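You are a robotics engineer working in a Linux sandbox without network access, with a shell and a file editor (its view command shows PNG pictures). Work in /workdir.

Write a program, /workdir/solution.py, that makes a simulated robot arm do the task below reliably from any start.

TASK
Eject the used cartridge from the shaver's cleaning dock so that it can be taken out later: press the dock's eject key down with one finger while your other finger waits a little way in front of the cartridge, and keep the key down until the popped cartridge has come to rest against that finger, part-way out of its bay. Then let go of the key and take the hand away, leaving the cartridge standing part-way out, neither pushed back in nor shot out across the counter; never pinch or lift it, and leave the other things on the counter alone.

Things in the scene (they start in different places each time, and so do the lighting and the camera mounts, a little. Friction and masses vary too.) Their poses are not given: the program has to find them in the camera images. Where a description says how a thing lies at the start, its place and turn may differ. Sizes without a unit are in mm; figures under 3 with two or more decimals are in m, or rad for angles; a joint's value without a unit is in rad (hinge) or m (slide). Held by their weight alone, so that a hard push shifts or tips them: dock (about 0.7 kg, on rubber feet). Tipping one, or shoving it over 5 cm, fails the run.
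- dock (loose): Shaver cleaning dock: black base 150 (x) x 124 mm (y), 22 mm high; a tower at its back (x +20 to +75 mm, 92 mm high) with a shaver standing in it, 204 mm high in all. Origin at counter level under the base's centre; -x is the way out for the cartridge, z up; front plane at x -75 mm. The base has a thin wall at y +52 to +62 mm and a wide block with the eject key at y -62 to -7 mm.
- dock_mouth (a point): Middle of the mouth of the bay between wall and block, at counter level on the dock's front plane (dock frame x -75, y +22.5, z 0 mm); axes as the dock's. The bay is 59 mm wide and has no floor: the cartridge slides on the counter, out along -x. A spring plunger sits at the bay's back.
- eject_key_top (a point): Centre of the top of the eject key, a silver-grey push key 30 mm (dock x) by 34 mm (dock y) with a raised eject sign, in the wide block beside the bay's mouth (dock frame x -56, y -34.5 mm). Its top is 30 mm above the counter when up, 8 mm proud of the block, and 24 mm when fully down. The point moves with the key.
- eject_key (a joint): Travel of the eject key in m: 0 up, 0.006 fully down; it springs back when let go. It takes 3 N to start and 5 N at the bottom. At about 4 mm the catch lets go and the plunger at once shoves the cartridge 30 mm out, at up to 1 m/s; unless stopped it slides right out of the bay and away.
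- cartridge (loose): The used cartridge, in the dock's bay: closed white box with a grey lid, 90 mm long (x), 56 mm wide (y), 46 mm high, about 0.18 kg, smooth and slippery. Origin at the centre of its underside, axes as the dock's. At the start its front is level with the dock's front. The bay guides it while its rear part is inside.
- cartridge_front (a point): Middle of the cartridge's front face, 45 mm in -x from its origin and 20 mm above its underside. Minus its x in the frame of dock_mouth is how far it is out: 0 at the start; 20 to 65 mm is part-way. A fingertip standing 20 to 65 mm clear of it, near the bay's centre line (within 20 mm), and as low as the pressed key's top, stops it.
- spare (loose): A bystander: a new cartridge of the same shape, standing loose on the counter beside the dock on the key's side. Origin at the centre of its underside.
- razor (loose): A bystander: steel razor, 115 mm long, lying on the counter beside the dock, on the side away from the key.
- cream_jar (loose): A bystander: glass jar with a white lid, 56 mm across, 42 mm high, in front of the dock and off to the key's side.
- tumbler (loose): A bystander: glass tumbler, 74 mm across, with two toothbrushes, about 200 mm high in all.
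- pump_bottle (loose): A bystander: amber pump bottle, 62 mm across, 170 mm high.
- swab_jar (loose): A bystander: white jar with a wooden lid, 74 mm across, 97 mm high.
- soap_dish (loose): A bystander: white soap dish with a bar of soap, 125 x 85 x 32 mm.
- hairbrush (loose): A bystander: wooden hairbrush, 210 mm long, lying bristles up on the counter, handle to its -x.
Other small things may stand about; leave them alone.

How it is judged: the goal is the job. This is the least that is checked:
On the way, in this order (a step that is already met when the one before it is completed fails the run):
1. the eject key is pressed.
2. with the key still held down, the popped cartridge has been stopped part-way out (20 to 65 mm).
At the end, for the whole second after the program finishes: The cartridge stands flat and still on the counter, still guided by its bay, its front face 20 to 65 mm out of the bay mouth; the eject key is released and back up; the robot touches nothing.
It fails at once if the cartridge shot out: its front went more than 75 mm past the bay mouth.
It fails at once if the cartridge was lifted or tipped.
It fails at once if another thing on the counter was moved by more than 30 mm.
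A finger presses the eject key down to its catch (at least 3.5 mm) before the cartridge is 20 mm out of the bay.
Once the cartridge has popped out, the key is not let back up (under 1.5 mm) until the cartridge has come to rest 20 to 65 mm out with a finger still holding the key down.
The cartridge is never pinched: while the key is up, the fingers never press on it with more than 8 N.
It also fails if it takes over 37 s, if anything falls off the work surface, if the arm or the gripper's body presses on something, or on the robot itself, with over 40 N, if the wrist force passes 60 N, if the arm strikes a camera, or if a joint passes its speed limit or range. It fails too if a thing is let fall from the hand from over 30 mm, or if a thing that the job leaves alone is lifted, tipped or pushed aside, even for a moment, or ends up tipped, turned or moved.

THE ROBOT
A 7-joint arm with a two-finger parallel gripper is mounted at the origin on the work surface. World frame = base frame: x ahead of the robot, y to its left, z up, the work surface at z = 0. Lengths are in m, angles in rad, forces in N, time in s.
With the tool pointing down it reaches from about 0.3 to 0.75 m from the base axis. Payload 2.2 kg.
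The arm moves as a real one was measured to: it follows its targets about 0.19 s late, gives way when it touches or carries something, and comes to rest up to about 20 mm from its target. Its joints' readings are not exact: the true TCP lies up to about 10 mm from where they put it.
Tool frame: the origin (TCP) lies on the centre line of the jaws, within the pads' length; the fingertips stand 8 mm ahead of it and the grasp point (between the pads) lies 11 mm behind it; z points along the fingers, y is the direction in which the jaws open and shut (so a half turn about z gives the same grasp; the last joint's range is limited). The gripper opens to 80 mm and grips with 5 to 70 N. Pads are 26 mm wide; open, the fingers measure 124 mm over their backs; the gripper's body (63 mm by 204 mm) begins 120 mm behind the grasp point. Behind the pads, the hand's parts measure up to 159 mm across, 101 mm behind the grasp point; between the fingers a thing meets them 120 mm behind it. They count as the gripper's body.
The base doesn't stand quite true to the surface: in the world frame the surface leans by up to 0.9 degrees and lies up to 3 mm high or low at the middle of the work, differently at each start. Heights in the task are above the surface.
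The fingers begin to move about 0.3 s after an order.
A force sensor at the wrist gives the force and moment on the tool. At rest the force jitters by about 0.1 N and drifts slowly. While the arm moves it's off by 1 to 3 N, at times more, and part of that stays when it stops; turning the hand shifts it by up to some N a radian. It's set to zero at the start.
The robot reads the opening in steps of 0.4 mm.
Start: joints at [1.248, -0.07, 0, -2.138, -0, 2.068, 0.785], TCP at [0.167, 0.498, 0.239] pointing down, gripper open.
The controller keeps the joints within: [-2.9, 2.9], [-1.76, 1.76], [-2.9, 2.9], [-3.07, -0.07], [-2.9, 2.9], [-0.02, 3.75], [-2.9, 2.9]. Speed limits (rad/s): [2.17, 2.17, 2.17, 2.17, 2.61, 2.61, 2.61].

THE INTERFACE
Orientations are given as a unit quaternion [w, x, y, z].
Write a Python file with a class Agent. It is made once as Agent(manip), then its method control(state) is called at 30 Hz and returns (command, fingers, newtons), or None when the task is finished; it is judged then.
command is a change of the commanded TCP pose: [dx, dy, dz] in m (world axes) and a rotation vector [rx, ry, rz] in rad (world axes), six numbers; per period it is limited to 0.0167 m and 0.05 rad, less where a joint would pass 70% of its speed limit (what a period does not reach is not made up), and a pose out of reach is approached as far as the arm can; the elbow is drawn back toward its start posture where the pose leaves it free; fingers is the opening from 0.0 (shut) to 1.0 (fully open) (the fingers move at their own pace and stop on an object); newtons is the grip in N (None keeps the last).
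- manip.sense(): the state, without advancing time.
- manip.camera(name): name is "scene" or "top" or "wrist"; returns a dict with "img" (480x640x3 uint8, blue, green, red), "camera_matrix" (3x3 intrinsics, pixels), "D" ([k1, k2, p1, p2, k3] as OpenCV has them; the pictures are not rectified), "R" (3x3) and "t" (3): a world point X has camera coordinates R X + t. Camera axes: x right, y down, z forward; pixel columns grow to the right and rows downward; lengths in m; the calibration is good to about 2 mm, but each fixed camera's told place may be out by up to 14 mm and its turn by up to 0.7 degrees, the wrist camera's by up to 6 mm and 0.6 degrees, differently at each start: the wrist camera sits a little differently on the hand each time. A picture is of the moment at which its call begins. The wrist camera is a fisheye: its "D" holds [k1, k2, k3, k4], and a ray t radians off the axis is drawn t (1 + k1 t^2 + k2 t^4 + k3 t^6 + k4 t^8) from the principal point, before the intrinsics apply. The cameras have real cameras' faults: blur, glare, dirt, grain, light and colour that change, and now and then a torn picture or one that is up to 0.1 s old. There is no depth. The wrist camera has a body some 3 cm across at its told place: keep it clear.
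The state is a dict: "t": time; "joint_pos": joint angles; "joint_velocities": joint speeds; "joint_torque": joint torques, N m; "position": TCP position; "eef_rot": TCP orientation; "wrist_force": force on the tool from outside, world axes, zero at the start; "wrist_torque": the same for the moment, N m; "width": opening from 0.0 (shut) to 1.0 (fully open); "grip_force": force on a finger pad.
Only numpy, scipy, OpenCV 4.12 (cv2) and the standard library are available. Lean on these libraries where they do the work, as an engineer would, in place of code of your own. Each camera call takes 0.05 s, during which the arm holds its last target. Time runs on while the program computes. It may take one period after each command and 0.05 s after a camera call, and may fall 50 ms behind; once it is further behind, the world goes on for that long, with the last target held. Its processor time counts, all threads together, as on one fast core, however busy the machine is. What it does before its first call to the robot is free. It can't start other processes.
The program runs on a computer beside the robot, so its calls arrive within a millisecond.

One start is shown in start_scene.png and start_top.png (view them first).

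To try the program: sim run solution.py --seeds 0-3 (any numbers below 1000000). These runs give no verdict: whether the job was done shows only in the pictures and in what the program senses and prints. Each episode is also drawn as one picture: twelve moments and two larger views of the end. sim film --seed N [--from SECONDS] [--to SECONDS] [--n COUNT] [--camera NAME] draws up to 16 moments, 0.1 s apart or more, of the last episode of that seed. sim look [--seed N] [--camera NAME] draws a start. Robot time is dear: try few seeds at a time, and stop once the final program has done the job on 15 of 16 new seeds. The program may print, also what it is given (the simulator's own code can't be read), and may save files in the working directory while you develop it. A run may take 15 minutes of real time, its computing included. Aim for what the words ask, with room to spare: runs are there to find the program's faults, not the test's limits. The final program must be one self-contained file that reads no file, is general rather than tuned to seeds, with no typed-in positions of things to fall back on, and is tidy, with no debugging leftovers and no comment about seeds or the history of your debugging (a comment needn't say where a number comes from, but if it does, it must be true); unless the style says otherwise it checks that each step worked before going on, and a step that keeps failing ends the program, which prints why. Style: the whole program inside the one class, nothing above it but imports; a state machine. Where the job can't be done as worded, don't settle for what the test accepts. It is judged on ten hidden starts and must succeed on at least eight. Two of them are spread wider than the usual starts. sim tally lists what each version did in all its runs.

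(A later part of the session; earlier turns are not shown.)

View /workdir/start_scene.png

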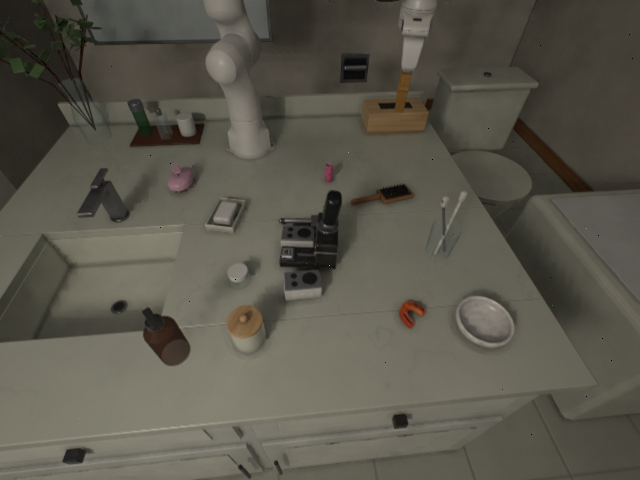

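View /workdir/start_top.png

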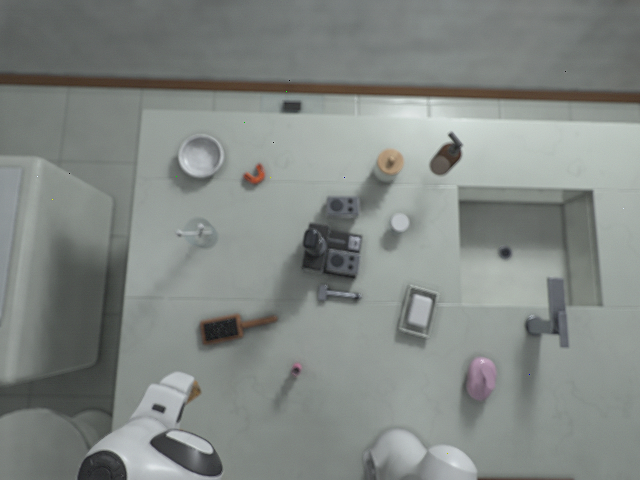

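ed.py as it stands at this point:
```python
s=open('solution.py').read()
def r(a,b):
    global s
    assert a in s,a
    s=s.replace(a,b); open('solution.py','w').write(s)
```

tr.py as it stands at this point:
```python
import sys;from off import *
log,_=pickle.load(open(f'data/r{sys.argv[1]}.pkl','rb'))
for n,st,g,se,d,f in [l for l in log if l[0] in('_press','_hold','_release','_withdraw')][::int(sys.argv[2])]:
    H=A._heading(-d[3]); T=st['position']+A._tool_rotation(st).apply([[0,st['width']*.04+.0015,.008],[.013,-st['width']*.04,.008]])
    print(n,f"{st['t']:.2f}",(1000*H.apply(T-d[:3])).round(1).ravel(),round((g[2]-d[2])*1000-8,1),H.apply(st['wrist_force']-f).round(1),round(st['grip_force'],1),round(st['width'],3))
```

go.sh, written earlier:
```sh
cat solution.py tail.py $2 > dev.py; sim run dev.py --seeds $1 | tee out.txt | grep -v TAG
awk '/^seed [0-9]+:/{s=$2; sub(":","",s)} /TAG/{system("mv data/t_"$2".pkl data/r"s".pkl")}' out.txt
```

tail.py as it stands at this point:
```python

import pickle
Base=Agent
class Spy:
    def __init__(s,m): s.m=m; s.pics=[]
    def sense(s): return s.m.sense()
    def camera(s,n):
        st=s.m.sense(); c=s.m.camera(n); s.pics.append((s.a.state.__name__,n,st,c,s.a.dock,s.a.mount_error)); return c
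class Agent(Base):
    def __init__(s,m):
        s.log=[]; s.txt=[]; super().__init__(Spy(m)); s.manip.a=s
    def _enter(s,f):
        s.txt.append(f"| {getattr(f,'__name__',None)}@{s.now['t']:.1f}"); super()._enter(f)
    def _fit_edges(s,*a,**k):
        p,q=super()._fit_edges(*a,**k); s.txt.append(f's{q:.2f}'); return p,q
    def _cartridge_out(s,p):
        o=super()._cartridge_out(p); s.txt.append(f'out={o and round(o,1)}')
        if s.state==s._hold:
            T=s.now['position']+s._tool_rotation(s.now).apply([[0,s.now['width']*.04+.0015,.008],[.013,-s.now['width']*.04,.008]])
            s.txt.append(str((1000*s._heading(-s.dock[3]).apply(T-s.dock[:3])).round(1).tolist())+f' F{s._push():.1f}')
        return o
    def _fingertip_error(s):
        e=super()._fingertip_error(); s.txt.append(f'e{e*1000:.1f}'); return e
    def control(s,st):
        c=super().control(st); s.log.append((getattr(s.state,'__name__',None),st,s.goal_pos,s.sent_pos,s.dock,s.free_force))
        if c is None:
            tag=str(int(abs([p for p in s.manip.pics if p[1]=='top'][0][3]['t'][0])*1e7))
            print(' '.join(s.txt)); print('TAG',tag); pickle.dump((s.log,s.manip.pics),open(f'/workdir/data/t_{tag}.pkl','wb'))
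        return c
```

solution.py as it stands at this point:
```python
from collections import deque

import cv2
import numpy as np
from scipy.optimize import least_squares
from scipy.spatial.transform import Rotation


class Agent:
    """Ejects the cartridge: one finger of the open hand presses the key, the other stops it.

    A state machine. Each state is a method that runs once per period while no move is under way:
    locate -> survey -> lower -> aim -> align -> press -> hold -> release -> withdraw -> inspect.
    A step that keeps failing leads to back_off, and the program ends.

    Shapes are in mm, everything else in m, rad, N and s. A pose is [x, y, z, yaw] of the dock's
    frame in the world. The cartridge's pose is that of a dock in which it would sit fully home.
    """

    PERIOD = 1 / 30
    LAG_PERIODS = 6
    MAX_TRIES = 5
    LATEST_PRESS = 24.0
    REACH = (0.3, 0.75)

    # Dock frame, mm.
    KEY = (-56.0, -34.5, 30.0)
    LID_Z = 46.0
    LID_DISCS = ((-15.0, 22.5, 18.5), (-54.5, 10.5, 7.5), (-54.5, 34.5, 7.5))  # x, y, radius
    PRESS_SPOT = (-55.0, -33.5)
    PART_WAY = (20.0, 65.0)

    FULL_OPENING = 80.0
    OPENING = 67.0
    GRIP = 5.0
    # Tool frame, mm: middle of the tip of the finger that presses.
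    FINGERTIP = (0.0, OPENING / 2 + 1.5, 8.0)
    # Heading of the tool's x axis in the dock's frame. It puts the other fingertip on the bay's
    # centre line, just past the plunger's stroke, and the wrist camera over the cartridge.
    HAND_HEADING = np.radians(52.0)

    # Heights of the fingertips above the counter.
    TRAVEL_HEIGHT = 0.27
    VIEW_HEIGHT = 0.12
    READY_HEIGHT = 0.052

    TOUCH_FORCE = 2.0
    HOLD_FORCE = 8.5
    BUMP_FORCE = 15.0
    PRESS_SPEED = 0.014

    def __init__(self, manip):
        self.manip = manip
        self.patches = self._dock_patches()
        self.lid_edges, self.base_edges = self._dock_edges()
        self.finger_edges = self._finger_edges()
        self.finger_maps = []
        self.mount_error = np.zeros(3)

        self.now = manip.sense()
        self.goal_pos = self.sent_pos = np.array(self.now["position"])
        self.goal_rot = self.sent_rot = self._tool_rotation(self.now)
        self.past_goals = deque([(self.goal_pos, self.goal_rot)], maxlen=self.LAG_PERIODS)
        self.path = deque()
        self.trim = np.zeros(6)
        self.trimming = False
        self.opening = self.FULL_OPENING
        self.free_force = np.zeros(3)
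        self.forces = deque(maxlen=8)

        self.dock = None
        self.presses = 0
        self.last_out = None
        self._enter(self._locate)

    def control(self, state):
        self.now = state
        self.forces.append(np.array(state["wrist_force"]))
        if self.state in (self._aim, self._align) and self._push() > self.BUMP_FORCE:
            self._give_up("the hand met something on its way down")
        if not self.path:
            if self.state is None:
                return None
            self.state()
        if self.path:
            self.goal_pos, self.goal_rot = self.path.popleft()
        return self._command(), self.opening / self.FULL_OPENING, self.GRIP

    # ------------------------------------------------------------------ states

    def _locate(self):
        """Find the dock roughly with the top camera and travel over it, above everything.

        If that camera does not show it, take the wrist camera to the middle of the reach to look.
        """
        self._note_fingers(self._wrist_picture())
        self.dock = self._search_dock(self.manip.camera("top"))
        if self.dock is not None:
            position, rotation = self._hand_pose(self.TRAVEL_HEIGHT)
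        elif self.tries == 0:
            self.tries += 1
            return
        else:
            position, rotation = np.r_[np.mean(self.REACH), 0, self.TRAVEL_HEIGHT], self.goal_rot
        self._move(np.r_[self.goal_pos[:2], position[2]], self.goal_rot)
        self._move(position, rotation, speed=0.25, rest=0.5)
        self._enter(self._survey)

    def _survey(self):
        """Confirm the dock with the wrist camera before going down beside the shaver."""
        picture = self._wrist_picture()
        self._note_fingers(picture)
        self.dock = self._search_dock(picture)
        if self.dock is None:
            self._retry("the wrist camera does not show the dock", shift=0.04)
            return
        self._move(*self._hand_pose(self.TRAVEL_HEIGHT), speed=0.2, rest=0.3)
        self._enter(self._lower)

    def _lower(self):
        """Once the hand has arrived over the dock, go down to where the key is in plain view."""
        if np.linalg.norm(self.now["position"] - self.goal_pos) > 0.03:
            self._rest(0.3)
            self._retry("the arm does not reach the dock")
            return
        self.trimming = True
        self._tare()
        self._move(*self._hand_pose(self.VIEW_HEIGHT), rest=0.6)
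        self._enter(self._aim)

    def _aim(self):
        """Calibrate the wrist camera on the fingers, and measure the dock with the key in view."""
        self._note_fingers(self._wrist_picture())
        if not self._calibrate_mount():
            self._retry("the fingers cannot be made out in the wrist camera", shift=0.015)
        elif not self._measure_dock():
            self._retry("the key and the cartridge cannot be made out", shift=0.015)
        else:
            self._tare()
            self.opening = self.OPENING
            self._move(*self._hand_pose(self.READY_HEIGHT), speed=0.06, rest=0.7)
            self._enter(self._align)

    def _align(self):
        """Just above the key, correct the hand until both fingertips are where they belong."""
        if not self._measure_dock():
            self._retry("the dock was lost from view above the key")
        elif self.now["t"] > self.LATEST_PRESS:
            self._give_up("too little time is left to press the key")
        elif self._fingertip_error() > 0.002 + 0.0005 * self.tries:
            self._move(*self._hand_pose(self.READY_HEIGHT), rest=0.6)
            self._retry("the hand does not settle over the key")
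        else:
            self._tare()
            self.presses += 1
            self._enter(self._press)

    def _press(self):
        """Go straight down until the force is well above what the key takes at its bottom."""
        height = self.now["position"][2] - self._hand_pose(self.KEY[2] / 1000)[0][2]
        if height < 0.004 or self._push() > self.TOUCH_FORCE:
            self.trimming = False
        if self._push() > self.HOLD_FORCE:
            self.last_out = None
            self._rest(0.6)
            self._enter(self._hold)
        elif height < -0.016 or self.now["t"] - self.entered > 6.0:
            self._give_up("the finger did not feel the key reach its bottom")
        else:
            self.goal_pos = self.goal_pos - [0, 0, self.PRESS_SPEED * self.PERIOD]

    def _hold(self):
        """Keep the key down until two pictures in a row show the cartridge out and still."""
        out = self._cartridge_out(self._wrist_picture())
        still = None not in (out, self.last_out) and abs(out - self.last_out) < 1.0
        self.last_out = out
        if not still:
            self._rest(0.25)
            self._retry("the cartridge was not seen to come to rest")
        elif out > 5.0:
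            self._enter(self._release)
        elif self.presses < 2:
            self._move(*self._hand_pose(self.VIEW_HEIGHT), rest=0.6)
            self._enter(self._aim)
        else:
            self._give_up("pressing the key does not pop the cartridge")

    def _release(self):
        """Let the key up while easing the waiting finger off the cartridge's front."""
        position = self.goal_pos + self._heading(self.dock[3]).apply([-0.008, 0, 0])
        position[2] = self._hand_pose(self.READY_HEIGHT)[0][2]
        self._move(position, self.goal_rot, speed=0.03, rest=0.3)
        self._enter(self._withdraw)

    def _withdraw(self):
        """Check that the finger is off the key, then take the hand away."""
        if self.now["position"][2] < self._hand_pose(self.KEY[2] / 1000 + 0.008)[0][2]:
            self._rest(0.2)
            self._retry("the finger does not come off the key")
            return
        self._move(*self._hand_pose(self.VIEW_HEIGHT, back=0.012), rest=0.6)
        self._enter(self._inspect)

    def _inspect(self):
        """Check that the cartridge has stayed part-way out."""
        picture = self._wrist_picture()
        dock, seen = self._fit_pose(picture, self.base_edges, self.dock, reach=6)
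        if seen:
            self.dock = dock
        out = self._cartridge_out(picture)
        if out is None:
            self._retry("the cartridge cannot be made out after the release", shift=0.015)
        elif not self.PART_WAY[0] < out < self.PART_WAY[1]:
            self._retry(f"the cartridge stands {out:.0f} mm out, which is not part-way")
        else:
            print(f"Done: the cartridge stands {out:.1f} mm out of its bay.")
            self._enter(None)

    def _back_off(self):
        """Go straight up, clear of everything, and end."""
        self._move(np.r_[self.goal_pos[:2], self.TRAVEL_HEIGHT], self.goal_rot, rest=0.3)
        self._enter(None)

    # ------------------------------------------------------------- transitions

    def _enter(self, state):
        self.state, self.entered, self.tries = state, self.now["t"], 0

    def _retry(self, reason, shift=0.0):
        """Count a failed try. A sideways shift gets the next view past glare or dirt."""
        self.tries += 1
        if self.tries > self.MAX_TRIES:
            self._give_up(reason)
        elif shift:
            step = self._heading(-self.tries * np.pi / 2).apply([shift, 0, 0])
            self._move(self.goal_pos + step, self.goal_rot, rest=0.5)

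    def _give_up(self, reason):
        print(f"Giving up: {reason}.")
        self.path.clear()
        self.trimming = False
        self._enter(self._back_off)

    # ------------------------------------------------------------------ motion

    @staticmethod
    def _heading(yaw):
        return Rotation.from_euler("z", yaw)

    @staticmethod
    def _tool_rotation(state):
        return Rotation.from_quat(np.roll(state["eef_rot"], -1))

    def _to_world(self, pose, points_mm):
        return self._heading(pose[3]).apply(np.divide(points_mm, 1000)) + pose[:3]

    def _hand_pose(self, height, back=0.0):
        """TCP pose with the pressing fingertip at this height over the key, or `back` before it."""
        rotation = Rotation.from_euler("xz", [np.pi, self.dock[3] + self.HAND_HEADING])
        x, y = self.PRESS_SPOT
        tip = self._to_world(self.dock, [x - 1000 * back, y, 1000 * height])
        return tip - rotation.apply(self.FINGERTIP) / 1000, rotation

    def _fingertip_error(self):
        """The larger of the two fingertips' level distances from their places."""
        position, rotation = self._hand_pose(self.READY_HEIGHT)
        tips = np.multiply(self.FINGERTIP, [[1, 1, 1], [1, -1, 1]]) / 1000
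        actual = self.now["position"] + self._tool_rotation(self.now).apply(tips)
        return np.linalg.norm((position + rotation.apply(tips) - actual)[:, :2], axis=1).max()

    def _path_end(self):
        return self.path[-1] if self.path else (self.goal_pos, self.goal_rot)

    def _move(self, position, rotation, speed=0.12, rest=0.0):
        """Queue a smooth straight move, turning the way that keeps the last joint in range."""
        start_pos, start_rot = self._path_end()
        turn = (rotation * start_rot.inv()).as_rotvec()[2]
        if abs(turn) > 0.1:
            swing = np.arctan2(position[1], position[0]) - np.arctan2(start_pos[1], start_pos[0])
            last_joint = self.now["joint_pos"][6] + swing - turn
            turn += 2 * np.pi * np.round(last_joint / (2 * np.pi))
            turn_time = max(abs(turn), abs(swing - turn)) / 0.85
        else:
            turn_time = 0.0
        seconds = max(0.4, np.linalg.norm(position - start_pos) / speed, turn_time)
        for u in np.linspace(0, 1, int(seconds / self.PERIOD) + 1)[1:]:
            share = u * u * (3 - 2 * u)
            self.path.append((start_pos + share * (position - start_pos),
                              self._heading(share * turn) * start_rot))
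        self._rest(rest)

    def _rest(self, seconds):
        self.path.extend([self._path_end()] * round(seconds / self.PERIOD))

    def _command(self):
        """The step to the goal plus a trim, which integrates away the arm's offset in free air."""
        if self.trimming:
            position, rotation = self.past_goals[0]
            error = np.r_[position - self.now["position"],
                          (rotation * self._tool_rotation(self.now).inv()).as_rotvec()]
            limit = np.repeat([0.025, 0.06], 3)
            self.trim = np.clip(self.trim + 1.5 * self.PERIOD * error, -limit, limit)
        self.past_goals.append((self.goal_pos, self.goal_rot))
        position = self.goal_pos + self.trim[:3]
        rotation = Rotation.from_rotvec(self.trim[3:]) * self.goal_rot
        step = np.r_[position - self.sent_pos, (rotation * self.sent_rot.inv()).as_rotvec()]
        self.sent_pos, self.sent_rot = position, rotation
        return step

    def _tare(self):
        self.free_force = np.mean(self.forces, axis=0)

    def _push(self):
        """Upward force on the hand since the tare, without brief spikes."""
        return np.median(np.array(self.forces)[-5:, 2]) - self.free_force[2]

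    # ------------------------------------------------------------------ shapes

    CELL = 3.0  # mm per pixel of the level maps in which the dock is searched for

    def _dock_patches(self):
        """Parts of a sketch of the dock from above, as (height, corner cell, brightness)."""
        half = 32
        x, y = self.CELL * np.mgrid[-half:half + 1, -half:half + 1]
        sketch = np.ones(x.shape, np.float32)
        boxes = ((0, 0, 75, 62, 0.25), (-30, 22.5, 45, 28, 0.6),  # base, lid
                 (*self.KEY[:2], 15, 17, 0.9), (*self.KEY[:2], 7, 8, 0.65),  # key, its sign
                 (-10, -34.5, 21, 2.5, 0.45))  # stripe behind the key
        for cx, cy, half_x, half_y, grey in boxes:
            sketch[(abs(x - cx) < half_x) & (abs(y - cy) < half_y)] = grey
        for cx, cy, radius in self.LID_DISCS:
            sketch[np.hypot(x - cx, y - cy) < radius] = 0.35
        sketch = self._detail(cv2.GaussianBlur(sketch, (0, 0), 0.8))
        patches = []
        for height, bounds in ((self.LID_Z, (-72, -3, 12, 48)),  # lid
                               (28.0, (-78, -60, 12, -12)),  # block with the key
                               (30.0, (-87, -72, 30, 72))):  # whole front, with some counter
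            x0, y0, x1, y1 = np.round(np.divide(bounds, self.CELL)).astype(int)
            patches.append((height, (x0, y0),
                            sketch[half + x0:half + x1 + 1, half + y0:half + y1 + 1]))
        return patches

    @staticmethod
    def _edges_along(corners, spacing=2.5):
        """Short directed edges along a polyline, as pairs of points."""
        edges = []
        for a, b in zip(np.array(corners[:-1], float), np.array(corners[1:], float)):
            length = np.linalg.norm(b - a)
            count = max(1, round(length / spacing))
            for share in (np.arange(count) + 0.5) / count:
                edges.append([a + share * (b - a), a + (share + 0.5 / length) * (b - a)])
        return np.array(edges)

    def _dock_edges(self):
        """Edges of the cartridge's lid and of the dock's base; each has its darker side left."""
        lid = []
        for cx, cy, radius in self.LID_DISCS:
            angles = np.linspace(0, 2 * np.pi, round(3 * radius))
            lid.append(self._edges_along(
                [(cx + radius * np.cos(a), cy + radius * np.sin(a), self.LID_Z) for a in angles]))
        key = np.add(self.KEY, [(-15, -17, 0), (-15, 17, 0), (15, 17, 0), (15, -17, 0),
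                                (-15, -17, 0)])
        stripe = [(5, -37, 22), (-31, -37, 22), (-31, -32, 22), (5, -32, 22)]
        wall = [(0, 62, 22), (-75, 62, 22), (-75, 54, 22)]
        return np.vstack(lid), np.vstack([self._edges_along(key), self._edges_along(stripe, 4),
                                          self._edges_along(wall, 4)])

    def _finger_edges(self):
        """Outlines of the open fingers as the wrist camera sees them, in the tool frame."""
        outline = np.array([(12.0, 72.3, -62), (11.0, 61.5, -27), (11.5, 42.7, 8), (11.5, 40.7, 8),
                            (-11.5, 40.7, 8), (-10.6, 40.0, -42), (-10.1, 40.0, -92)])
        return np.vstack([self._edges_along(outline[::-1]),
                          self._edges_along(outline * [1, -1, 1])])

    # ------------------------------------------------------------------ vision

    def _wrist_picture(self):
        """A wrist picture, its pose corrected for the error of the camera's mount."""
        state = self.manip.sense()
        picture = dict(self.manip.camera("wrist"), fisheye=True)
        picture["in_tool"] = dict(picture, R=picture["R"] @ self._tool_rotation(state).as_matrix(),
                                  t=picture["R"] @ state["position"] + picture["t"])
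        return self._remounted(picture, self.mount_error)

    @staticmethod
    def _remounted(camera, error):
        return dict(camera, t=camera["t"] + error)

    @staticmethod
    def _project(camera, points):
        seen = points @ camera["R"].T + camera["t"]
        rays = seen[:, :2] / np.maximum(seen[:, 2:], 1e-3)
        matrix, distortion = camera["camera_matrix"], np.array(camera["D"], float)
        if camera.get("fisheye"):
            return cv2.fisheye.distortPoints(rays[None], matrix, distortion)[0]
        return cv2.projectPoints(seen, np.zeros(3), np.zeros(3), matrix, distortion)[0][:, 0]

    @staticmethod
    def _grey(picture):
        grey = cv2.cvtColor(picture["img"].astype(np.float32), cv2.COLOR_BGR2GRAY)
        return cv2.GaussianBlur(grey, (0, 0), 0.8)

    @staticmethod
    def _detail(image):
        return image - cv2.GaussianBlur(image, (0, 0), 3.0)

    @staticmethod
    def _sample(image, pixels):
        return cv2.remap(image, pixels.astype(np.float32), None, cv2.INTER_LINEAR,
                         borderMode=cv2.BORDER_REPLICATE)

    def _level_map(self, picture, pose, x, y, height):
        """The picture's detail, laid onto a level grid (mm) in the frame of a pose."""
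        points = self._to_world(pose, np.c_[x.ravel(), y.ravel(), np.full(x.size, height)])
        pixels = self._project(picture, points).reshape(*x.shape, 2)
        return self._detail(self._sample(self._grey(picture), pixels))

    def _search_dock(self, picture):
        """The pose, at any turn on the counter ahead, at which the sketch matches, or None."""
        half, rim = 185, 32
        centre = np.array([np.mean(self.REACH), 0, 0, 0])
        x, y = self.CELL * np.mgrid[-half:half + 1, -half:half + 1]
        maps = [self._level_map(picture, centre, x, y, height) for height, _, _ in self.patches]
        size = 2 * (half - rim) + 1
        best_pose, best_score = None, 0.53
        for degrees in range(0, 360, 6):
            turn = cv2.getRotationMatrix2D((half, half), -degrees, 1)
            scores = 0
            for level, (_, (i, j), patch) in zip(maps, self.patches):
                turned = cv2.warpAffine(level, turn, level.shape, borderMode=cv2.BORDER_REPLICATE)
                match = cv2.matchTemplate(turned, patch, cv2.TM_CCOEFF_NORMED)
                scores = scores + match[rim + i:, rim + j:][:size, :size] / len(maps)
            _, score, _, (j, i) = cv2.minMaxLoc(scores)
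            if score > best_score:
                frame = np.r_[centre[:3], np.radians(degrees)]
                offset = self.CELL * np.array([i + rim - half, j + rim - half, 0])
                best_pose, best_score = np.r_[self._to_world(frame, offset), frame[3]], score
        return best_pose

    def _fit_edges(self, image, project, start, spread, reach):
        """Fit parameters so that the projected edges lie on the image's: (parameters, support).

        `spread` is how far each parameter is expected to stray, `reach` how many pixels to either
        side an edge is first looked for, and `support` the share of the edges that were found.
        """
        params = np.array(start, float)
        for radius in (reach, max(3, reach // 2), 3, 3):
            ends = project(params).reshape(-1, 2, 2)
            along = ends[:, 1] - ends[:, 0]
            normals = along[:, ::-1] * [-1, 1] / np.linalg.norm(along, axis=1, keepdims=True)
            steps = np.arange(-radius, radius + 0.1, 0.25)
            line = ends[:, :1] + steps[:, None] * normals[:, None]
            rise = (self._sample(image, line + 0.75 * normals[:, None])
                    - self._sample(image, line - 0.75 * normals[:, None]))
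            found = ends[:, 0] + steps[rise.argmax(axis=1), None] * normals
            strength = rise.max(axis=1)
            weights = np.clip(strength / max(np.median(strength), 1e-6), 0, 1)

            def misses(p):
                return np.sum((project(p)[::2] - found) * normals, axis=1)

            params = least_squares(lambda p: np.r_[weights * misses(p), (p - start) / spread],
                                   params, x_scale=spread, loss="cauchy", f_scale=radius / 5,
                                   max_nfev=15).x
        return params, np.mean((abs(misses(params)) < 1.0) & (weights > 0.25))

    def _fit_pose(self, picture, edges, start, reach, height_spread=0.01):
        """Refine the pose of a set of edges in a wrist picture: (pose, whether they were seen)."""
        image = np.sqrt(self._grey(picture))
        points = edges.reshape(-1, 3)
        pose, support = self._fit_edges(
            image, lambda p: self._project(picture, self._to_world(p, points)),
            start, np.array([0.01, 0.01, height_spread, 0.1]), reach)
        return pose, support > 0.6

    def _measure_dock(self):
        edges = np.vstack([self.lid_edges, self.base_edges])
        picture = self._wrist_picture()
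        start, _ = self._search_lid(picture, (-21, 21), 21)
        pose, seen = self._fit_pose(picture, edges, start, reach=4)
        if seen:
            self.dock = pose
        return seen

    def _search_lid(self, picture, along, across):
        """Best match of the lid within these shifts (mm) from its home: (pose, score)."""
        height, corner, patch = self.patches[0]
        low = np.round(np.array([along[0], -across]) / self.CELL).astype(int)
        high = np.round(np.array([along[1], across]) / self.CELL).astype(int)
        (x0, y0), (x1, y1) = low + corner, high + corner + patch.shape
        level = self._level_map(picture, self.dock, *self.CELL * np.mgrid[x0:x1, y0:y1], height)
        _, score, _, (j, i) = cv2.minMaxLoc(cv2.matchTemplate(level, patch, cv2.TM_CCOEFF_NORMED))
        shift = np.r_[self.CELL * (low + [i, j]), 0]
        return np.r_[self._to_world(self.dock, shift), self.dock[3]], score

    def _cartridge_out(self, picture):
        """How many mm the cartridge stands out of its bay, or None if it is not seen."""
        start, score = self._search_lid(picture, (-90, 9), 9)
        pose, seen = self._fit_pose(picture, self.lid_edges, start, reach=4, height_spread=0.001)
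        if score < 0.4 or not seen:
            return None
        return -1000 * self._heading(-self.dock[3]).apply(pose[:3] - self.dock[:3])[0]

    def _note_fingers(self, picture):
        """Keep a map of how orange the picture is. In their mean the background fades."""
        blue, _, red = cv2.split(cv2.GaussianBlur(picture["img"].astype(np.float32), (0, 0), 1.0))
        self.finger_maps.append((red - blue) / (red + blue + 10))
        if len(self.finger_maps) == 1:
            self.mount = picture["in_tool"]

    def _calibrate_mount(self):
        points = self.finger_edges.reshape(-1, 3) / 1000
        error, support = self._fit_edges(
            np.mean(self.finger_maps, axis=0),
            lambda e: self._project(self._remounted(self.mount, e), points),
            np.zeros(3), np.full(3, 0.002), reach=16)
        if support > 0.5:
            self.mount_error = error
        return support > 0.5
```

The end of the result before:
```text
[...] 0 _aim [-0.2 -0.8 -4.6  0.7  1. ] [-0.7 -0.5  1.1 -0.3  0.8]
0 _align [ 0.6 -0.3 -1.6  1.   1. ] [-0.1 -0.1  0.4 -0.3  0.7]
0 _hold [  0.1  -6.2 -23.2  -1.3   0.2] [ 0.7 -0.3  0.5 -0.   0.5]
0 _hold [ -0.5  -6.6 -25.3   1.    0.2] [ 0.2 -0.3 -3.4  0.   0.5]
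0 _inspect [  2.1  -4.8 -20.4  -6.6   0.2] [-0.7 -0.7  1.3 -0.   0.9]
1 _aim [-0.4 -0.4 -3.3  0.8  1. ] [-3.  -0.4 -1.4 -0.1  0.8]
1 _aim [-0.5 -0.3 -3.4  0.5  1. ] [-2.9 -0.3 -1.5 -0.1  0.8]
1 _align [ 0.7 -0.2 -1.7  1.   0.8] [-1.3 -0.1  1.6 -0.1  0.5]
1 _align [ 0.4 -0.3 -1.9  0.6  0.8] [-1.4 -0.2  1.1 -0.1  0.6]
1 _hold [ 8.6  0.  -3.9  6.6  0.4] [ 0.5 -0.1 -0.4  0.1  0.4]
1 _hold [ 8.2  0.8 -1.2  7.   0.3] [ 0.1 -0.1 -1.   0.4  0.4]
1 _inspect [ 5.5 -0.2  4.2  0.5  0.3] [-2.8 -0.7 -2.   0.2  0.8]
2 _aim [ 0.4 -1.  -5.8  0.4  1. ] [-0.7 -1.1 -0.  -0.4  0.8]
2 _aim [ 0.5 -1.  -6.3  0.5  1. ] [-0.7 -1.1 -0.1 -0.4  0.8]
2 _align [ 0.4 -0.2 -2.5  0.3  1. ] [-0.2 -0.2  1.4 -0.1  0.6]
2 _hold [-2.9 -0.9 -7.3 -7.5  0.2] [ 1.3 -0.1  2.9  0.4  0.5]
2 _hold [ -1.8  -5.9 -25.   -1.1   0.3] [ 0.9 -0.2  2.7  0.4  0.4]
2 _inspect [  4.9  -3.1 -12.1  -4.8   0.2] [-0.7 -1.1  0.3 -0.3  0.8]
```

```bash
cd /workdir; python3 - <<'E'
import ed
from ed import r
def between(a,b,new):
    i=ed.s.index(a); j=ed.s.index(b,i); r(ed.s[i:j],new)
between('    """Ejects the','    def __init__','''    """Ejects the cartridge: one finger presses the key while the other waits to stop it.

    A state machine. Each state is a method that runs once per period while no move is under way:
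    locate -> survey -> lower -> aim -> align -> press -> hold -> ease_off -> release -> withdraw
    -> inspect. A step that keeps failing leads to back_off, and the program ends.

    Shapes and jaw openings are in mm, everything else in m, rad, N and s. A pose is [x, y, z, yaw]
    of the dock's frame in the world. `parts` tells how the dock's moving parts stand:
    [cartridge out (mm), cartridge sideways (mm), cartridge skew (rad), key down (mm)].
    """

    PERIOD = 1 / 30
    LAG_PERIODS = 6
    MAX_TRIES = 5
    LATEST_PRESS = 22.0
    REACH = (0.3, 0.75)

    # The dock, in its own frame.
    KEY = (-56.0, -34.5, 30.0)
    LID_Z = 46.0
    LID_CENTRE = (-30.0, 22.5, LID_Z)
    LID_DISCS = ((-14.0, 22.5, 18.2), (-52.8, 10.6, 7.2), (-52.8, 34.4, 7.2))  # x, y, radius
    PRESS_SPOT = (-55.0, -33.0)
    PART_WAY = (20.0, 65.0)
    LEAST_OUT = 22.5
    CELL = 3.0  # mm per pixel of the level maps in which the dock is searched for

    # With this opening, and the tool's x axis at this heading in the dock's frame, the waiting
    # finger stands by the bay's centre line, 25 mm out. That is within the plunger's stroke, so
    # the plunger holds the cartridge against the finger; further out it would bounce back off it.
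    FULL_OPENING = 80.0
    OPENING = 66.0
    HAND_HEADING = np.radians(51.0)
    FINGERTIP = (0.0, OPENING / 2 + 1.5, 8.0)  # tip of the pressing finger, in the tool frame
    SOFT_GRIP = 5.0  # lets the jaws cushion the cartridge
    FIRM_GRIP = 20.0  # moves the jaws while a finger bears on the key

    # Heights of the fingertips above the counter.
    TRAVEL_HEIGHT = 0.27
    VIEW_HEIGHT = 0.12
    READY_HEIGHT = 0.055

    TOUCH_FORCE = 2.0
    HOLD_FORCE = 8.5
    LEAN_FORCE = 0.7
    BUMP_FORCE = 15.0
    PRESS_SPEED = 0.014

''')
r("self.lid_edges, self.base_edges = self._dock_edges()","self.lid_edges, self.key_edges, self.base_edges = self._dock_edges()")
r("        self.mount_error = np.zeros(3)","        self.mount = None\n        self.mount_error = np.zeros(3)")
r("        self.opening = self.FULL_OPENING\n        self.free","        self.opening, self.grip = self.FULL_OPENING, self.SOFT_GRIP\n        self.free")
r("self.GRIP","self.grip")
r("        self.dock = None\n","        self.dock = None\n        self.parts = np.zeros(4)\n")
r("        self.last_out = None\n        self._enter(self._locate)","        self.nudges = 0\n        self.last_out = None\n        self._enter(self._locate)")
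between("        elif not self._measure_dock():","    def _press(",'''        elif not self._measure(dock=True, cartridge=True):
            self._retry("the key and the cartridge cannot be made out", shift=0.015)
        else:
            self._tare()
            self.opening, self.grip = self.OPENING, self.SOFT_GRIP
            self._move(*self._hand_pose(self.READY_HEIGHT), speed=0.06, rest=0.7)
            self._enter(self._align)

    def _align(self):
        """Just above the key, correct the hand until both fingertips are where they belong."""
        if not self._measure(dock=True):
            self._retry("the dock was lost from view above the key")
        elif self.now["t"] > self.LATEST_PRESS:
            self._give_up("too little time is left to press the key")
        elif self._fingertip_error() > 0.0015 + 0.0004 * self.tries or not self._jaws_arrived():
            self._move(*self._hand_pose(self.READY_HEIGHT), rest=0.5)
            self._retry("the fingers do not settle in their places over the key")
        else:
            self._tare()
            self.presses += 1
            self._move(*self._hand_pose(self.READY_HEIGHT - 0.008))
            self._enter(self._press)

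''')
between("    def _hold(","    # ------------------------------------------------------------- trans",'''    def _hold(self):
        """Keep the key down until the cartridge is still, well out and leaning on the finger."""
        out = self.parts[0] if self._measure(cartridge=True) else None
        still = None not in (out, self.last_out) and abs(out - self.last_out) < 0.7
        self.last_out = out
        if not still:
            self._rest(0.25)
            self._retry("the cartridge was not seen to come to rest")
        elif not self._popped():
            self._enter(self._ease_off)
        elif out < self.LEAST_OUT:
            self._nudge(2.5, "the cartridge stops too far in")
        elif not self._cartridge_leans() and out > self.LEAST_OUT + 2.0:
            self._nudge(-2.0, "the cartridge is not felt against the waiting finger")
        else:
            self._enter(self._ease_off)

    def _ease_off(self):
        """Open the waiting finger off the cartridge, which it would otherwise drag upward."""
        shift = self.goal_rot.apply([0, self.opening - self.FULL_OPENING, 0]) / 2000
        self.opening, self.grip = self.FULL_OPENING, self.FIRM_GRIP
        self._move(self.goal_pos + shift, self.goal_rot, rest=0.5)
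        self._enter(self._release)

    def _release(self):
        """Let the key up, edging away from the cartridge."""
        if not self._jaws_arrived():
            self._rest(0.2)
            self._retry("the jaws do not open")
            return
        position = self.goal_pos + self._heading(self.dock[3]).apply([-0.005, 0, 0])
        position[2] = self._hand_pose(self.READY_HEIGHT)[0][2]
        self._move(position, self.goal_rot, speed=0.035, rest=0.3)
        self._enter(self._withdraw)

    def _withdraw(self):
        """Check that the finger is off the key, then take the hand away."""
        if self._height_over_key() < 0.008:
            self._move(self.goal_pos + [0, 0, 0.005], self.goal_rot)
            self._retry("the finger does not come off the key")
            return
        self._move(*self._hand_pose(self.VIEW_HEIGHT + 0.01, back=0.012), rest=0.6)
        self._enter(self._inspect)

    def _inspect(self):
        """Check that the cartridge has stayed part-way out and that the key is back up."""
        if not self._measure(dock=True, cartridge=True, key=True):
            self._retry("the cartridge cannot be made out after the release", shift=0.015)
        elif not self._popped() and self.presses < 2:
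            self.trimming = True
            self._enter(self._aim)
        elif not self.PART_WAY[0] < self.parts[0] < self.PART_WAY[1]:
            self._retry(f"the cartridge stands {self.parts[0]:.0f} mm out, which is not part-way")
        elif self.parts[3] > 3.5:
            self._retry("the key does not seem to have come back up")
        else:
            print(f"Done: the cartridge stands {self.parts[0]:.1f} mm out and the key is up.")
            self._enter(None)

    def _back_off(self):
        """Open the jaws, go straight up clear of everything, and end."""
        self.opening, self.grip = self.FULL_OPENING, self.FIRM_GRIP
        self._rest(0.6)
        self._move(np.r_[self.goal_pos[:2], self.TRAVEL_HEIGHT], self.goal_rot, rest=0.3)
        self._enter(None)

''')
r('''        height = self.now["position"][2] - self._hand_pose(self.KEY[2] / 1000)[0][2]\n''','''        height = self._height_over_key()\n''')
r('''    def _give_up(''','''    def _nudge(self, wider, reason):
        """With the key still held, shift the waiting finger a little and look afresh."""
        self.nudges += 1
        if self.nudges > 4:
            self._give_up(reason)
            return
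        self.opening, self.grip = self.opening + wider, self.FIRM_GRIP
        self.last_out = None
        self._rest(0.7)
        self._enter(self._hold)

    def _give_up(''')
r('''    def _path_end(''','''    def _height_over_key(self):
        return self.now["position"][2] - self._hand_pose(self.KEY[2] / 1000)[0][2]

    def _jaws_arrived(self):
        return abs(self.now["width"] * self.FULL_OPENING - self.opening) < 1.5

    def _path_end(''')
r('''    # ------------------------------------------------------------------ shapes

    CELL = 3.0  # mm per pixel of the level maps in which the dock is searched for
''','''    def _cartridge_leans(self):
        """Whether the two pads together bear more than the push on the key accounts for."""
        return 2 * self.now["grip_force"] - self._push() > self.LEAN_FORCE

    # ------------------------------------------------------------------ shapes
''')
r("(-30, 22.5, 45, 28, 0.6)","(*self.LID_CENTRE[:2], 45, 28, 0.6)")
r('''as pairs of points."""''','''as points that go in pairs."""''')
r("        return np.array(edges)","        return np.vstack(edges)")
r("Edges of the cartridge's lid and of the dock's base; each has its darker side left.","Edges of the cartridge's lid, the key and the base; each has its darker side left.")
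between("        return np.vstack(lid), np","    def _finger_edges",'''        base = [self._edges_along(stripe, 4), self._edges_along(wall, 4)]
        return np.vstack(lid), self._edges_along(key), np.vstack(base)

    def _edges_in_world(self, pose, parts):
        out, sideways, skew, key_down = parts
        lid = self._heading(skew).apply(self.lid_edges - self.LID_CENTRE) + self.LID_CENTRE
        return self._to_world(pose, np.vstack([lid + [-out, sideways, 0],
                                               self.key_edges - [0, 0, key_down], self.base_edges]))

''')
between("    def _fit_pose(","    def _note_fingers",'''    def _search_lid(self, picture, along, across):
        """The shift (mm) from the lid's home, within these ranges, at which it matches best."""
        height, corner, patch = self.patches[0]
        low, high = np.round(np.transpose([along, across]) / self.CELL).astype(int)
        (x0, y0), (x1, y1) = low + corner, high + corner + patch.shape
        level = self._level_map(picture, self.dock, *self.CELL * np.mgrid[x0:x1, y0:y1], height)
        j, i = cv2.minMaxLoc(cv2.matchTemplate(level, patch, cv2.TM_CCOEFF_NORMED))[3]
        return self.CELL * (low + [i, j])

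    def _measure(self, dock=False, cartridge=False, key=False):
        """Measure the named things anew in a wrist picture; return whether they were made out."""
        picture = self._wrist_picture()
        pose, parts = self.dock.copy(), self.parts.copy()
        if dock:
            x, y = self._search_lid(picture, np.array([-21, 21]) - parts[0], (-21, 21))
            pose[:3] = self._to_world(pose, [x + parts[0], y - parts[1], 0])
        else:
            parts[0] = -self._search_lid(picture, (-90, 9), (-6, 6))[0]
        spread = np.where(np.repeat([dock, cartridge, key], [4, 3, 1]),
                          [0.01, 0.01, 0.01, 0.1, 3.0, 2.0, 0.03, 3.0], 1e-6)
        params, found = self._fit_edges(
            np.sqrt(self._grey(picture)),
            lambda p: self._project(picture, self._edges_in_world(p[:4], p[4:])),
            np.r_[pose, parts], spread, reach=4)
        on_lid, on_dock = (part.mean() for part in np.split(found, [len(self.lid_edges) // 2]))
        if on_lid < 0.55 or (dock and cartridge and on_dock < 0.5):
            return False
        self.dock, self.parts = params[:4], params[4:]
        return True

    def _popped(self):
        return self.parts[0] > 8.0

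''')
r('''(parameters, support).

        `spread` is how far each parameter is expected to stray, `reach` how many pixels to either
        side an edge is first looked for, and `support` the share of the edges that were found.''','''(parameters, found).

        `spread` is how far each parameter is expected to stray, `reach` how many pixels to either
        side an edge is first looked for, and `found` tells of each edge whether it was met.''')
r("            found = ends[:, 0] +","            steepest = ends[:, 0] +")
r("[::2] - found)","[::2] - steepest)")
r("np.mean((abs(misses(params)) < 1.0) & (weights > 0.25))","(abs(misses(params)) < 1.0) & (weights > 0.25)")
i=ed.s.index("    def _calibrate_mount"); r(ed.s[i:],'''    def _calibrate_mount(self):
        """Find how the wrist camera sits on the hand; return whether the fingers were made out."""
        error, found = self._fit_edges(
            np.mean(self.finger_maps, axis=0),
            lambda e: self._project(self._remounted(self.mount, e), self.finger_edges / 1000),
            np.zeros(3), np.full(3, 0.002), reach=16)
        if found.mean() < 0.55 or abs(error).max() > 0.011:
            return False
        self.mount_error = error
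        return True
''')
r("        if len(self.finger_maps) == 1:","        if self.mount is None:")
t=open('tail.py').read()
i=t.index("    def _fit_edges"); j=t.index("    def _fingertip_error")
t=t[:i]+'''    def _fit_edges(s,*a,**k):
        p,q=super()._fit_edges(*a,**k); n=len(s.lid_edges)//2; s.txt.append(f's{q[:n].mean():.2f}/{q[n:].mean():.2f}'); return p,q
    def _measure(s,**k):
        o=super()._measure(**k)
        if k.get('cartridge'): s.txt.append(f'out={s.parts[0]:.1f}' if o else 'MISS')
        if k.get('key'): s.txt.append(f'key={s.parts[3]:.1f}')
        if s.state==s._hold and s.last_out is not None:
            w=s.now['width']*.04; T=s.now['position']+s._tool_rotation(s.now).apply([[0,w+.0015,.008],[.013,-w,.008]])
            s.txt.append(str((1000*s._heading(-s.dock[3]).apply(T-s.dock[:3])).round(1).tolist())+f" F{s._push():.1f} lean{2*s.now['grip_force']-s._push():.1f}")
        return o
'''+t[j:]
open('tail.py','w').write(t)
E
bash go.sh 0-3; python3 tr.py 0 2 | tail -42
```

```text
seed 0: ran (18.82 s, 1.12 s of it while the program computed)
  peaks (forces smoothed over 0.04 s; joint_speed as a share of its limit): {'wrist_N': 20.11, 'joint_speed': 0.47}
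  printed:
    Done: the cartridge stands 27.4 mm out and the key is up.
    | _locate@0.0 | _survey@0.0 | _lower@3.9 | _aim@5.1 s0.97/0.95 s1.00/0.84 out=0.7 | _align@6.9 s0.89/0.62 e1.8 s0.95/0.59 e1.8 | _press@9.7 | _hold@12.8 s0.92/0.30 out=24.9 s0.85/0.34 out=24.9 [[-55.2, -34.7, 25.1], [-99.9, 17.5, 24.5]] F10.5 lean1.6 | _ease_off@13.7 | _release@13.8 | _withdraw@14.7 | _inspect@16.2 s1.00/0.85 out=27.4 key=-0.5 | None@17.4
seed 1: ran (20.13 s, 1.07 s of it while the program computed)
  peaks (forces smoothed over 0.04 s; joint_speed as a share of its limit): {'wrist_N': 16.83, 'joint_speed': 0.51}
  printed:
    Done: the cartridge stands 26.7 mm out and the key is up.
    | _locate@0.0 | _survey@0.0 | _lower@4.8 | _aim@6.0 s0.96/0.98 s0.96/0.80 out=-0.6 | _align@7.9 s0.93/0.55 e1.6 s0.85/0.59 e1.7 | _press@10.7 | _hold@14.0 s0.92/0.34 out=26.0 s0.92/0.34 out=26.0 [[-57.4, -34.8, 25.3], [-101.8, 17.7, 25.1]] F9.6 lean1.6 | _ease_off@14.9 | _release@15.0 | _withdraw@15.9 | _inspect@17.6 s0.98/0.84 out=26.7 key=2.7 | None@18.8
seed 2: ran (18.16 s, 1.04 s of it while the program computed)
  peaks (forces smoothed over 0.04 s; joint_speed as a share of its limit): {'wrist_N': 20.0, 'joint_speed': 0.48}
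  printed:
    Done: the cartridge stands 27.9 mm out and the key is up.
    | _locate@0.0 | _survey@0.0 | _lower@4.0 | _aim@5.2 s0.95/1.00 s1.00/0.77 out=0.5 | _align@7.1 s1.00/0.62 e1.3 | _press@8.9 | _hold@12.1 s0.84/0.33 out=24.3 s0.82/0.34 out=24.3 [[-55.6, -34.9, 23.6], [-100.4, 17.3, 23.3]] F9.8 lean1.5 | _ease_off@13.0 | _release@13.1 | _withdraw@14.0 | _inspect@15.6 s1.00/0.82 out=27.9 key=-0.4 | None@16.8
seed 3: ran (21.97 s, 1.19 s of it while the program computed)
  peaks (forces smoothed over 0.04 s; joint_speed as a share of its limit): {'wrist_N': 20.91, 'joint_speed': 0.46}
  printed:
    Done: the cartridge stands 27.8 mm out and the key is up.
    | _locate@0.0 | _survey@0.0 | _lower@4.4 | _aim@5.6 s0.92/0.98 s1.00/0.59 out=-1.5 | _align@7.5 s0.93/0.48 e1.9 s0.86/0.43 e2.0 s0.94/0.51 e3.5 s0.93/0.51 e3.5 s0.84/0.49 e1.2 | _press@13.2 | _hold@16.0 s0.99/0.29 out=25.8 s0.97/0.30 out=25.9 [[-56.9, -31.1, 27.0], [-101.3, 21.3, 27.3]] F10.5 lean1.6 | _ease_off@16.9 | _release@17.0 | _withdraw@17.9 | _inspect@19.4 s1.00/0.71 out=27.8 key=-1.1 | None@20.6
seed 0 drawn, picture: /workdir/pics/film_21_0.png
seed 1 drawn, picture: /workdir/pics/film_21_1.png
seed 2 drawn, picture: /workdir/pics/film_21_2.png
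seed 3 drawn, picture: /workdir/pics/film_21_3.png
4 run
_hold 13.33 [-55.2 -34.7  25.1 -99.9  17.5  24.5] 10.1 [-2.4  2.7 10.4] 6.1 0.825
_hold 13.45 [-55.2 -34.7  25.1 -99.9  17.5  24.5] 10.1 [-2.4  2.8 10.6] 6.0 0.825
_hold 13.52 [-55.2 -34.7  25.1 -99.9  17.5  24.5] 10.1 [-2.3  2.7 10.6] 6.0 0.825
_hold 13.58 [-55.2 -34.7  25.1 -99.9  17.5  24.5] 10.1 [-2.3  2.7 10.5] 6.0 0.825
_hold 13.65 [-55.2 -34.7  25.1 -99.9  17.5  24.5] 10.1 [-2.3  2.7 10.4] 6.0 0.825
_release 13.80 [-55.2 -34.7  25.1 -99.9  17.5  24.5] 10.1 [-2.5  2.7 10.4] 6.0 0.825
_release 13.87 [-55.2 -34.7  25.1 -99.9  17.5  24.5] 10.1 [-2.4  2.7 10.5] 6.0 0.825
_release 13.93 [-55.2 -34.7  25.1 -99.9  17.5  24.4] 10.1 [-2.2  2.7 10.7] 6.1 0.825
_release 14.00 [ -55.2  -34.7   25.  -100.    17.5   24.3] 10.1 [-2.   2.8 11.5] 6.4 0.825
_release 14.07 [ -55.2  -34.7   24.8 -100.    17.5   24.1] 10.1 [-1.9  3.1 12.8] 7.1 0.825
_release 14.13 [ -54.5  -35.3   24.4 -101.8   18.9   23.7] 10.1 [-4.6  5.4 16.6] 8.8 0.866
_release 14.20 [ -53.9  -36.    24.2 -105.6   21.9   23.6] 10.1 [-5.7  7.2 18.8] 9.4 0.938
_release 14.27 [ -54.1  -35.9   24.6 -108.6   24.3   24. ] 10.1 [-3.7  4.8 13.6] 6.8 0.983
_release 14.33 [ -54.   -35.8   24.7 -109.3   25.    24. ] 10.1 [-3.   3.8 13. ] 6.4 0.997
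_release 14.40 [ -54.1  -35.9   24.6 -109.4   25.    23.9] 10.1 [-3.3  4.1 13.9] 7.1 0.997
_release 14.47 [ -53.9  -36.    24.6 -109.5   25.2   23.8] 10.1 [-3.5  4.3 14.3] 7.1 1.001
_release 14.53 [ -53.9  -36.    24.6 -109.5   25.1   23.8] 10.1 [-3.3  4.2 14.4] 7.1 1.001
_release 14.60 [ -53.9  -36.    24.6 -109.5   25.2   23.8] 10.1 [-3.2  4.4 14.4] 7.1 1.001
_withdraw 14.67 [ -53.9  -36.    24.6 -109.5   25.2   23.8] 10.2 [-3.6  4.4 14.4] 7.1 1.001
_withdraw 14.73 [ -53.9  -36.    24.6 -109.5   25.2   23.8] 10.9 [-3.4  4.3 14.3] 7.1 1.001
_withdraw 14.80 [ -53.9  -36.    24.6 -109.5   25.2   23.8] 12.3 [-3.6  4.4 14.2] 7.1 1.001
_withdraw 14.87 [ -53.9  -36.    24.6 -109.5   25.2   23.8] 14.1 [-3.4  4.6 14. ] 7.1 1.001
_withdraw 14.93 [ -53.9  -36.    24.7 -109.5   25.1   23.9] 16.5 [-3.5  4.5 13.3] 6.7 1.001
_withdraw 15.00 [ -53.9  -36.    24.8 -109.5   25.1   24. ] 19.2 [-3.4  4.5 12.4] 6.3 1.001
_withdraw 15.07 [ -53.9  -36.    24.9 -109.5   25.1   24.2] 22.3 [-2.9  4.3 11.1] 5.5 1.001
_withdraw 15.13 [ -54.   -36.    25.1 -109.5   25.1   24.3] 25.6 [-2.6  4.1  9.4] 4.7 1.001
_withdraw 15.20 [ -54.   -36.    25.3 -109.5   25.2   24.5] 29.0 [-2.4  3.5  7.5] 3.8 1.001
_withdraw 15.27 [ -54.   -36.    25.6 -109.5   25.1   24.7] 32.6 [-1.9  3.   5.6] 2.8 1.001
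_withdraw 15.33 [ -53.9  -36.2   25.9 -109.4   25.    25. ] 36.1 [-1.3  2.8  4. ] 2.3 1.001
_withdraw 15.40 [ -53.7  -36.6   26.7 -109.2   24.6   25.7] 39.5 [-1.3  2.3  4.2] 2.1 1.001
_withdraw 15.47 [ -53.3  -37.4   28.3 -108.8   23.8   27. ] 42.8 [-1.   2.1  3.1] 1.8 1.001
_withdraw 15.53 [ -52.7  -38.5   30.6 -108.2   22.7   29. ] 45.9 [-1.   1.8  2.4] 1.4 1.001
_withdraw 15.60 [ -52.4  -39.5   33.2 -107.9   21.7   31.3] 48.6 [-0.2 -0.6  0.2] 0.0 1.001
_withdraw 15.67 [ -52.4  -40.4   35.5 -107.9   20.9   33.4] 51.0 [ 0.4 -0.7 -0.4] 0.0 1.001
_withdraw 15.73 [ -52.8  -40.8   37.5 -108.2   20.5   35.3] 52.9 [ 0.6 -0.6  0.1] 0.0 1.001
_withdraw 15.80 [ -53.3  -41.    39.5 -108.6   20.3   37.4] 54.2 [ 0.5  0.1 -0.3] 0.0 1.001
_withdraw 15.87 [ -53.6  -41.1   41.7 -108.9   20.2   39.5] 54.9 [ 0.6 -0.  -0.5] 0.0 1.001
_withdraw 15.93 [ -53.8  -41.2   43.8 -109.1   20.2   41.6] 55.0 [ 0.2 -0.1 -0.4] 0.0 1.001
_withdraw 16.00 [ -53.9  -41.3   45.6 -109.2   20.1   43.4] 55.0 [0.2 0.1 0.4] 0.0 1.001
_withdraw 16.07 [ -53.9  -41.4   47.1 -109.2   20.    44.8] 55.0 [-0.1 -0.4  0. ] 0.0 1.001
_withdraw 16.13 [ -53.9  -41.4   47.9 -109.1   19.9   45.6] 55.0 [ 0.1  0.  -0.2] 0.0 1.001
_withdraw 16.20 [ -53.8  -41.5   48.3 -109.1   19.9   46. ] 55.0 [-0.   0.  -0.3] 0.0 1.001
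```

```bash
cd /workdir; python3 - <<'E'
import ed
from ed import r
def between(a,b,new):
    i=ed.s.index(a); j=ed.s.index(b,i); r(ed.s[i:j],new)
between("    def _ease_off(","    def _release",'''    def _ease_off(self):
        """Slowly open the waiting finger off the cartridge, which it would otherwise drag upward.

        The hand follows by half the widening, so that the other finger stays put on the key.
        """
        wider = min(self.EASE_SPEED * self.PERIOD, self.FULL_OPENING - self.opening)
        self.opening, self.grip = self.opening + wider, self.FIRM_GRIP
        self.goal_pos = self.goal_pos + self.goal_rot.apply([0, -wider / 2000, 0])
        if self._push() > self.HOLD_FORCE + 3.0:
            self.goal_pos = self.goal_pos + [0, 0, self.PRESS_SPEED / 2 * self.PERIOD]
        if wider < 1e-6:
            self._rest(0.4)
            self._enter(self._release)

''')
r("    PRESS_SPEED = 0.014\n","    PRESS_SPEED = 0.014\n    EASE_SPEED = 12.0  # mm of opening per second\n")
r("LATEST_PRESS = 22.0","LATEST_PRESS = 23.0")
between('''        """The larger of the two''',"    def _height_over",'''        """The worse fingertip's level distance from its place; across the bay it counts less."""
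        position, rotation = self._hand_pose(self.READY_HEIGHT)
        tips = np.multiply(self.FINGERTIP, [[1, 1, 1], [1, -1, 1]]) / 1000
        actual = self.now["position"] + self._tool_rotation(self.now).apply(tips)
        errors = self._heading(-self.dock[3]).apply(position + rotation.apply(tips) - actual)
        return np.linalg.norm(errors * [1, 0.5, 0], axis=1).max()

''')
r("0.0015 + 0.0004 * self.tries","0.0018 + 0.0005 * self.tries")
r("self._measure(dock=True, cartridge=True):","self._measure(dock=True, cartridge=True, key=True):")
r('''            self._tare()
            self.opening, self.grip = self.OPENING''','''            self._tare()
            self.key_up = self.parts[3]
            self.opening, self.grip = self.OPENING''')
r("self.parts[3] > 3.5","self.parts[3] - self.key_up > 3.0")
r("        self.presses = 0\n","        self.key_up = 0.0\n        self.presses = 0\n")
E
bash go.sh 1-1; bash go.sh 3-4
echo "== finger too close"; echo 'Base.OPENING=60.; Base.FINGERTIP=(0,31.5,8.)' > x.py; bash go.sh 5-5 x.py
echo "== finger too far"; echo 'Base.OPENING=73.; Base.FINGERTIP=(0,38,8.)' > x.py; bash go.sh 6-6 x.py
echo "== top blind"; cat > x.py <<'E'
Agent._search_dock=lambda s,p: Base._search_dock(s,p) if p.get('fisheye') else None
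E
bash go.sh 28-28 x.py
```

```text
seed 1: ran (19.75 s, 1.07 s of it while the program computed)
  peaks (forces smoothed over 0.04 s; joint_speed as a share of its limit): {'wrist_N': 15.73, 'joint_speed': 0.51}
  printed:
    Done: the cartridge stands 26.7 mm out and the key is up.
    | _locate@0.0 | _survey@0.0 | _lower@4.8 | _aim@6.0 s0.96/0.98 s0.98/0.86 out=-0.7 key=0.9 | _align@7.9 s0.94/0.59 e0.9 | _press@9.8 | _hold@13.0 s0.89/0.28 out=25.9 s0.92/0.37 out=25.8 [[-57.3, -34.4, 25.3], [-101.7, 18.0, 25.1]] F9.8 lean1.5 | _ease_off@13.9 | _release@15.2 | _withdraw@15.6 | _inspect@17.2 s0.99/0.78 out=26.7 key=3.0 | None@18.4
seed 1 drawn, picture: /workdir/pics/film_22_1.png
1 run
seed 3: ran (18.74 s, 1.19 s of it while the program computed)
  peaks (forces smoothed over 0.04 s; joint_speed as a share of its limit): {'wrist_N': 17.25, 'joint_speed': 0.46}
  printed:
    Done: the cartridge stands 25.7 mm out and the key is up.
    | _locate@0.0 | _survey@0.0 | _lower@4.4 | _aim@5.6 s0.92/0.98 s1.00/0.65 out=-1.8 key=-0.8 | _align@7.5 s0.91/0.54 e1.4 | _press@9.4 | _hold@12.3 s0.99/0.30 out=24.6 s0.98/0.32 out=24.6 [[-55.6, -35.3, 27.7], [-100.0, 17.3, 27.2]] F10.4 lean1.8 | _ease_off@13.2 | _release@14.4 | _withdraw@14.8 | _inspect@16.2 s0.99/0.72 out=25.7 key=-1.3 | None@17.4
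seed 4: ran (19.77 s, 1.04 s of it while the program computed)
  peaks (forces smoothed over 0.04 s; joint_speed as a share of its limit): {'wrist_N': 14.73, 'joint_speed': 0.48}
  printed:
    Done: the cartridge stands 27.3 mm out and the key is up.
    | _locate@0.0 | _survey@0.0 | _lower@4.3 | _aim@5.4 s0.97/0.94 s0.97/0.80 out=0.1 key=-1.1 | _align@7.3 s0.92/0.63 e2.1 s0.93/0.64 e0.9 | _press@10.0 | _hold@13.2 s0.86/0.37 out=25.7 s0.85/0.36 out=25.6 [[-56.3, -35.0, 26.8], [-100.8, 17.4, 26.7]] F10.1 lean1.6 | _ease_off@14.1 | _release@15.3 | _withdraw@15.7 | _inspect@17.2 s1.00/0.86 out=27.3 key=-1.2 | None@18.4
seed 3 drawn, picture: /workdir/pics/film_24_3.png
seed 4 drawn, picture: /workdir/pics/film_24_4.png
2 run
== finger too close
seed 5: ran (20.95 s, 0.97 s of it while the program computed)
  peaks (forces smoothed over 0.04 s; joint_speed as a share of its limit): {'wrist_N': 14.01, 'joint_speed': 0.5}
  printed:
    Done: the cartridge stands 27.2 mm out and the key is up.
    | _locate@0.0 | _survey@0.0 | _lower@4.1 | _aim@5.2 s0.94/0.98 s1.00/0.80 out=0.7 key=-2.0 | _align@7.1 s0.95/0.59 e1.1 | _press@9.0 | _hold@12.1 s0.95/0.35 out=20.6 s0.97/0.37 out=20.6 [[-56.7, -34.3, 26.5], [-96.4, 14.2, 26.2]] F10.0 lean1.9 | _hold@13.0 s0.99/0.33 out=21.8 s1.00/0.34 out=21.8 [[-56.1, -35.2, 26.4], [-97.9, 14.9, 26.2]] F10.4 lean1.5 | _hold@14.1 s0.95/0.36 out=23.3 s0.99/0.37 out=23.3 [[-55.6, -36.1, 26.3], [-99.4, 15.5, 26.1]] F10.5 lean2.0 | _ease_off@15.2 | _release@16.5 | _withdraw@16.9 | _inspect@18.4 s0.99/0.85 out=27.2 key=-2.0 | None@19.6
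seed 5 drawn, picture: /workdir/pics/film_25_5.png
1 run
== finger too far
seed 6: ran (19.42 s, 1.07 s of it while the program computed)
  peaks (forces smoothed over 0.04 s; joint_speed as a share of its limit): {'wrist_N': 17.52, 'joint_speed': 0.48}
  printed:
    Done: the cartridge stands 28.0 mm out and the key is up.
    | _locate@0.0 | _survey@0.0 | _lower@4.2 | _aim@5.3 s0.95/0.98 s0.83/0.87 out=1.7 key=-0.6 | _align@7.2 s0.77/0.67 e1.0 | _press@8.9 | _hold@12.1 s0.80/0.38 out=27.9 s0.78/0.38 out=28.0 [[-54.6, -34.1, 25.0], [-104.3, 22.8, 24.6]] F10.1 lean0.2 | _hold@13.0 s0.73/0.35 out=27.5 s0.72/0.30 out=27.7 [[-54.7, -34.0, 25.0], [-103.1, 21.7, 24.5]] F10.0 lean1.3 | _ease_off@14.1 | _release@14.9 | _withdraw@15.3 | _inspect@16.8 s0.94/0.89 out=28.0 key=-1.9 | None@18.0
seed 6 drawn, picture: /workdir/pics/film_26_6.png
1 run
== top blind
seed 28: ran (13.41 s, 2.41 s of it while the program computed)
  peaks (forces smoothed over 0.04 s; joint_speed as a share of its limit): {'wrist_N': 1.19, 'joint_speed': 0.29}
  printed:
    Giving up: the wrist camera does not show the dock.
    | _locate@0.0 | _survey@0.1 | _back_off@10.3 | None@10.8
seed 28 drawn, picture: /workdir/pics/film_27_28.png
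1 run
```

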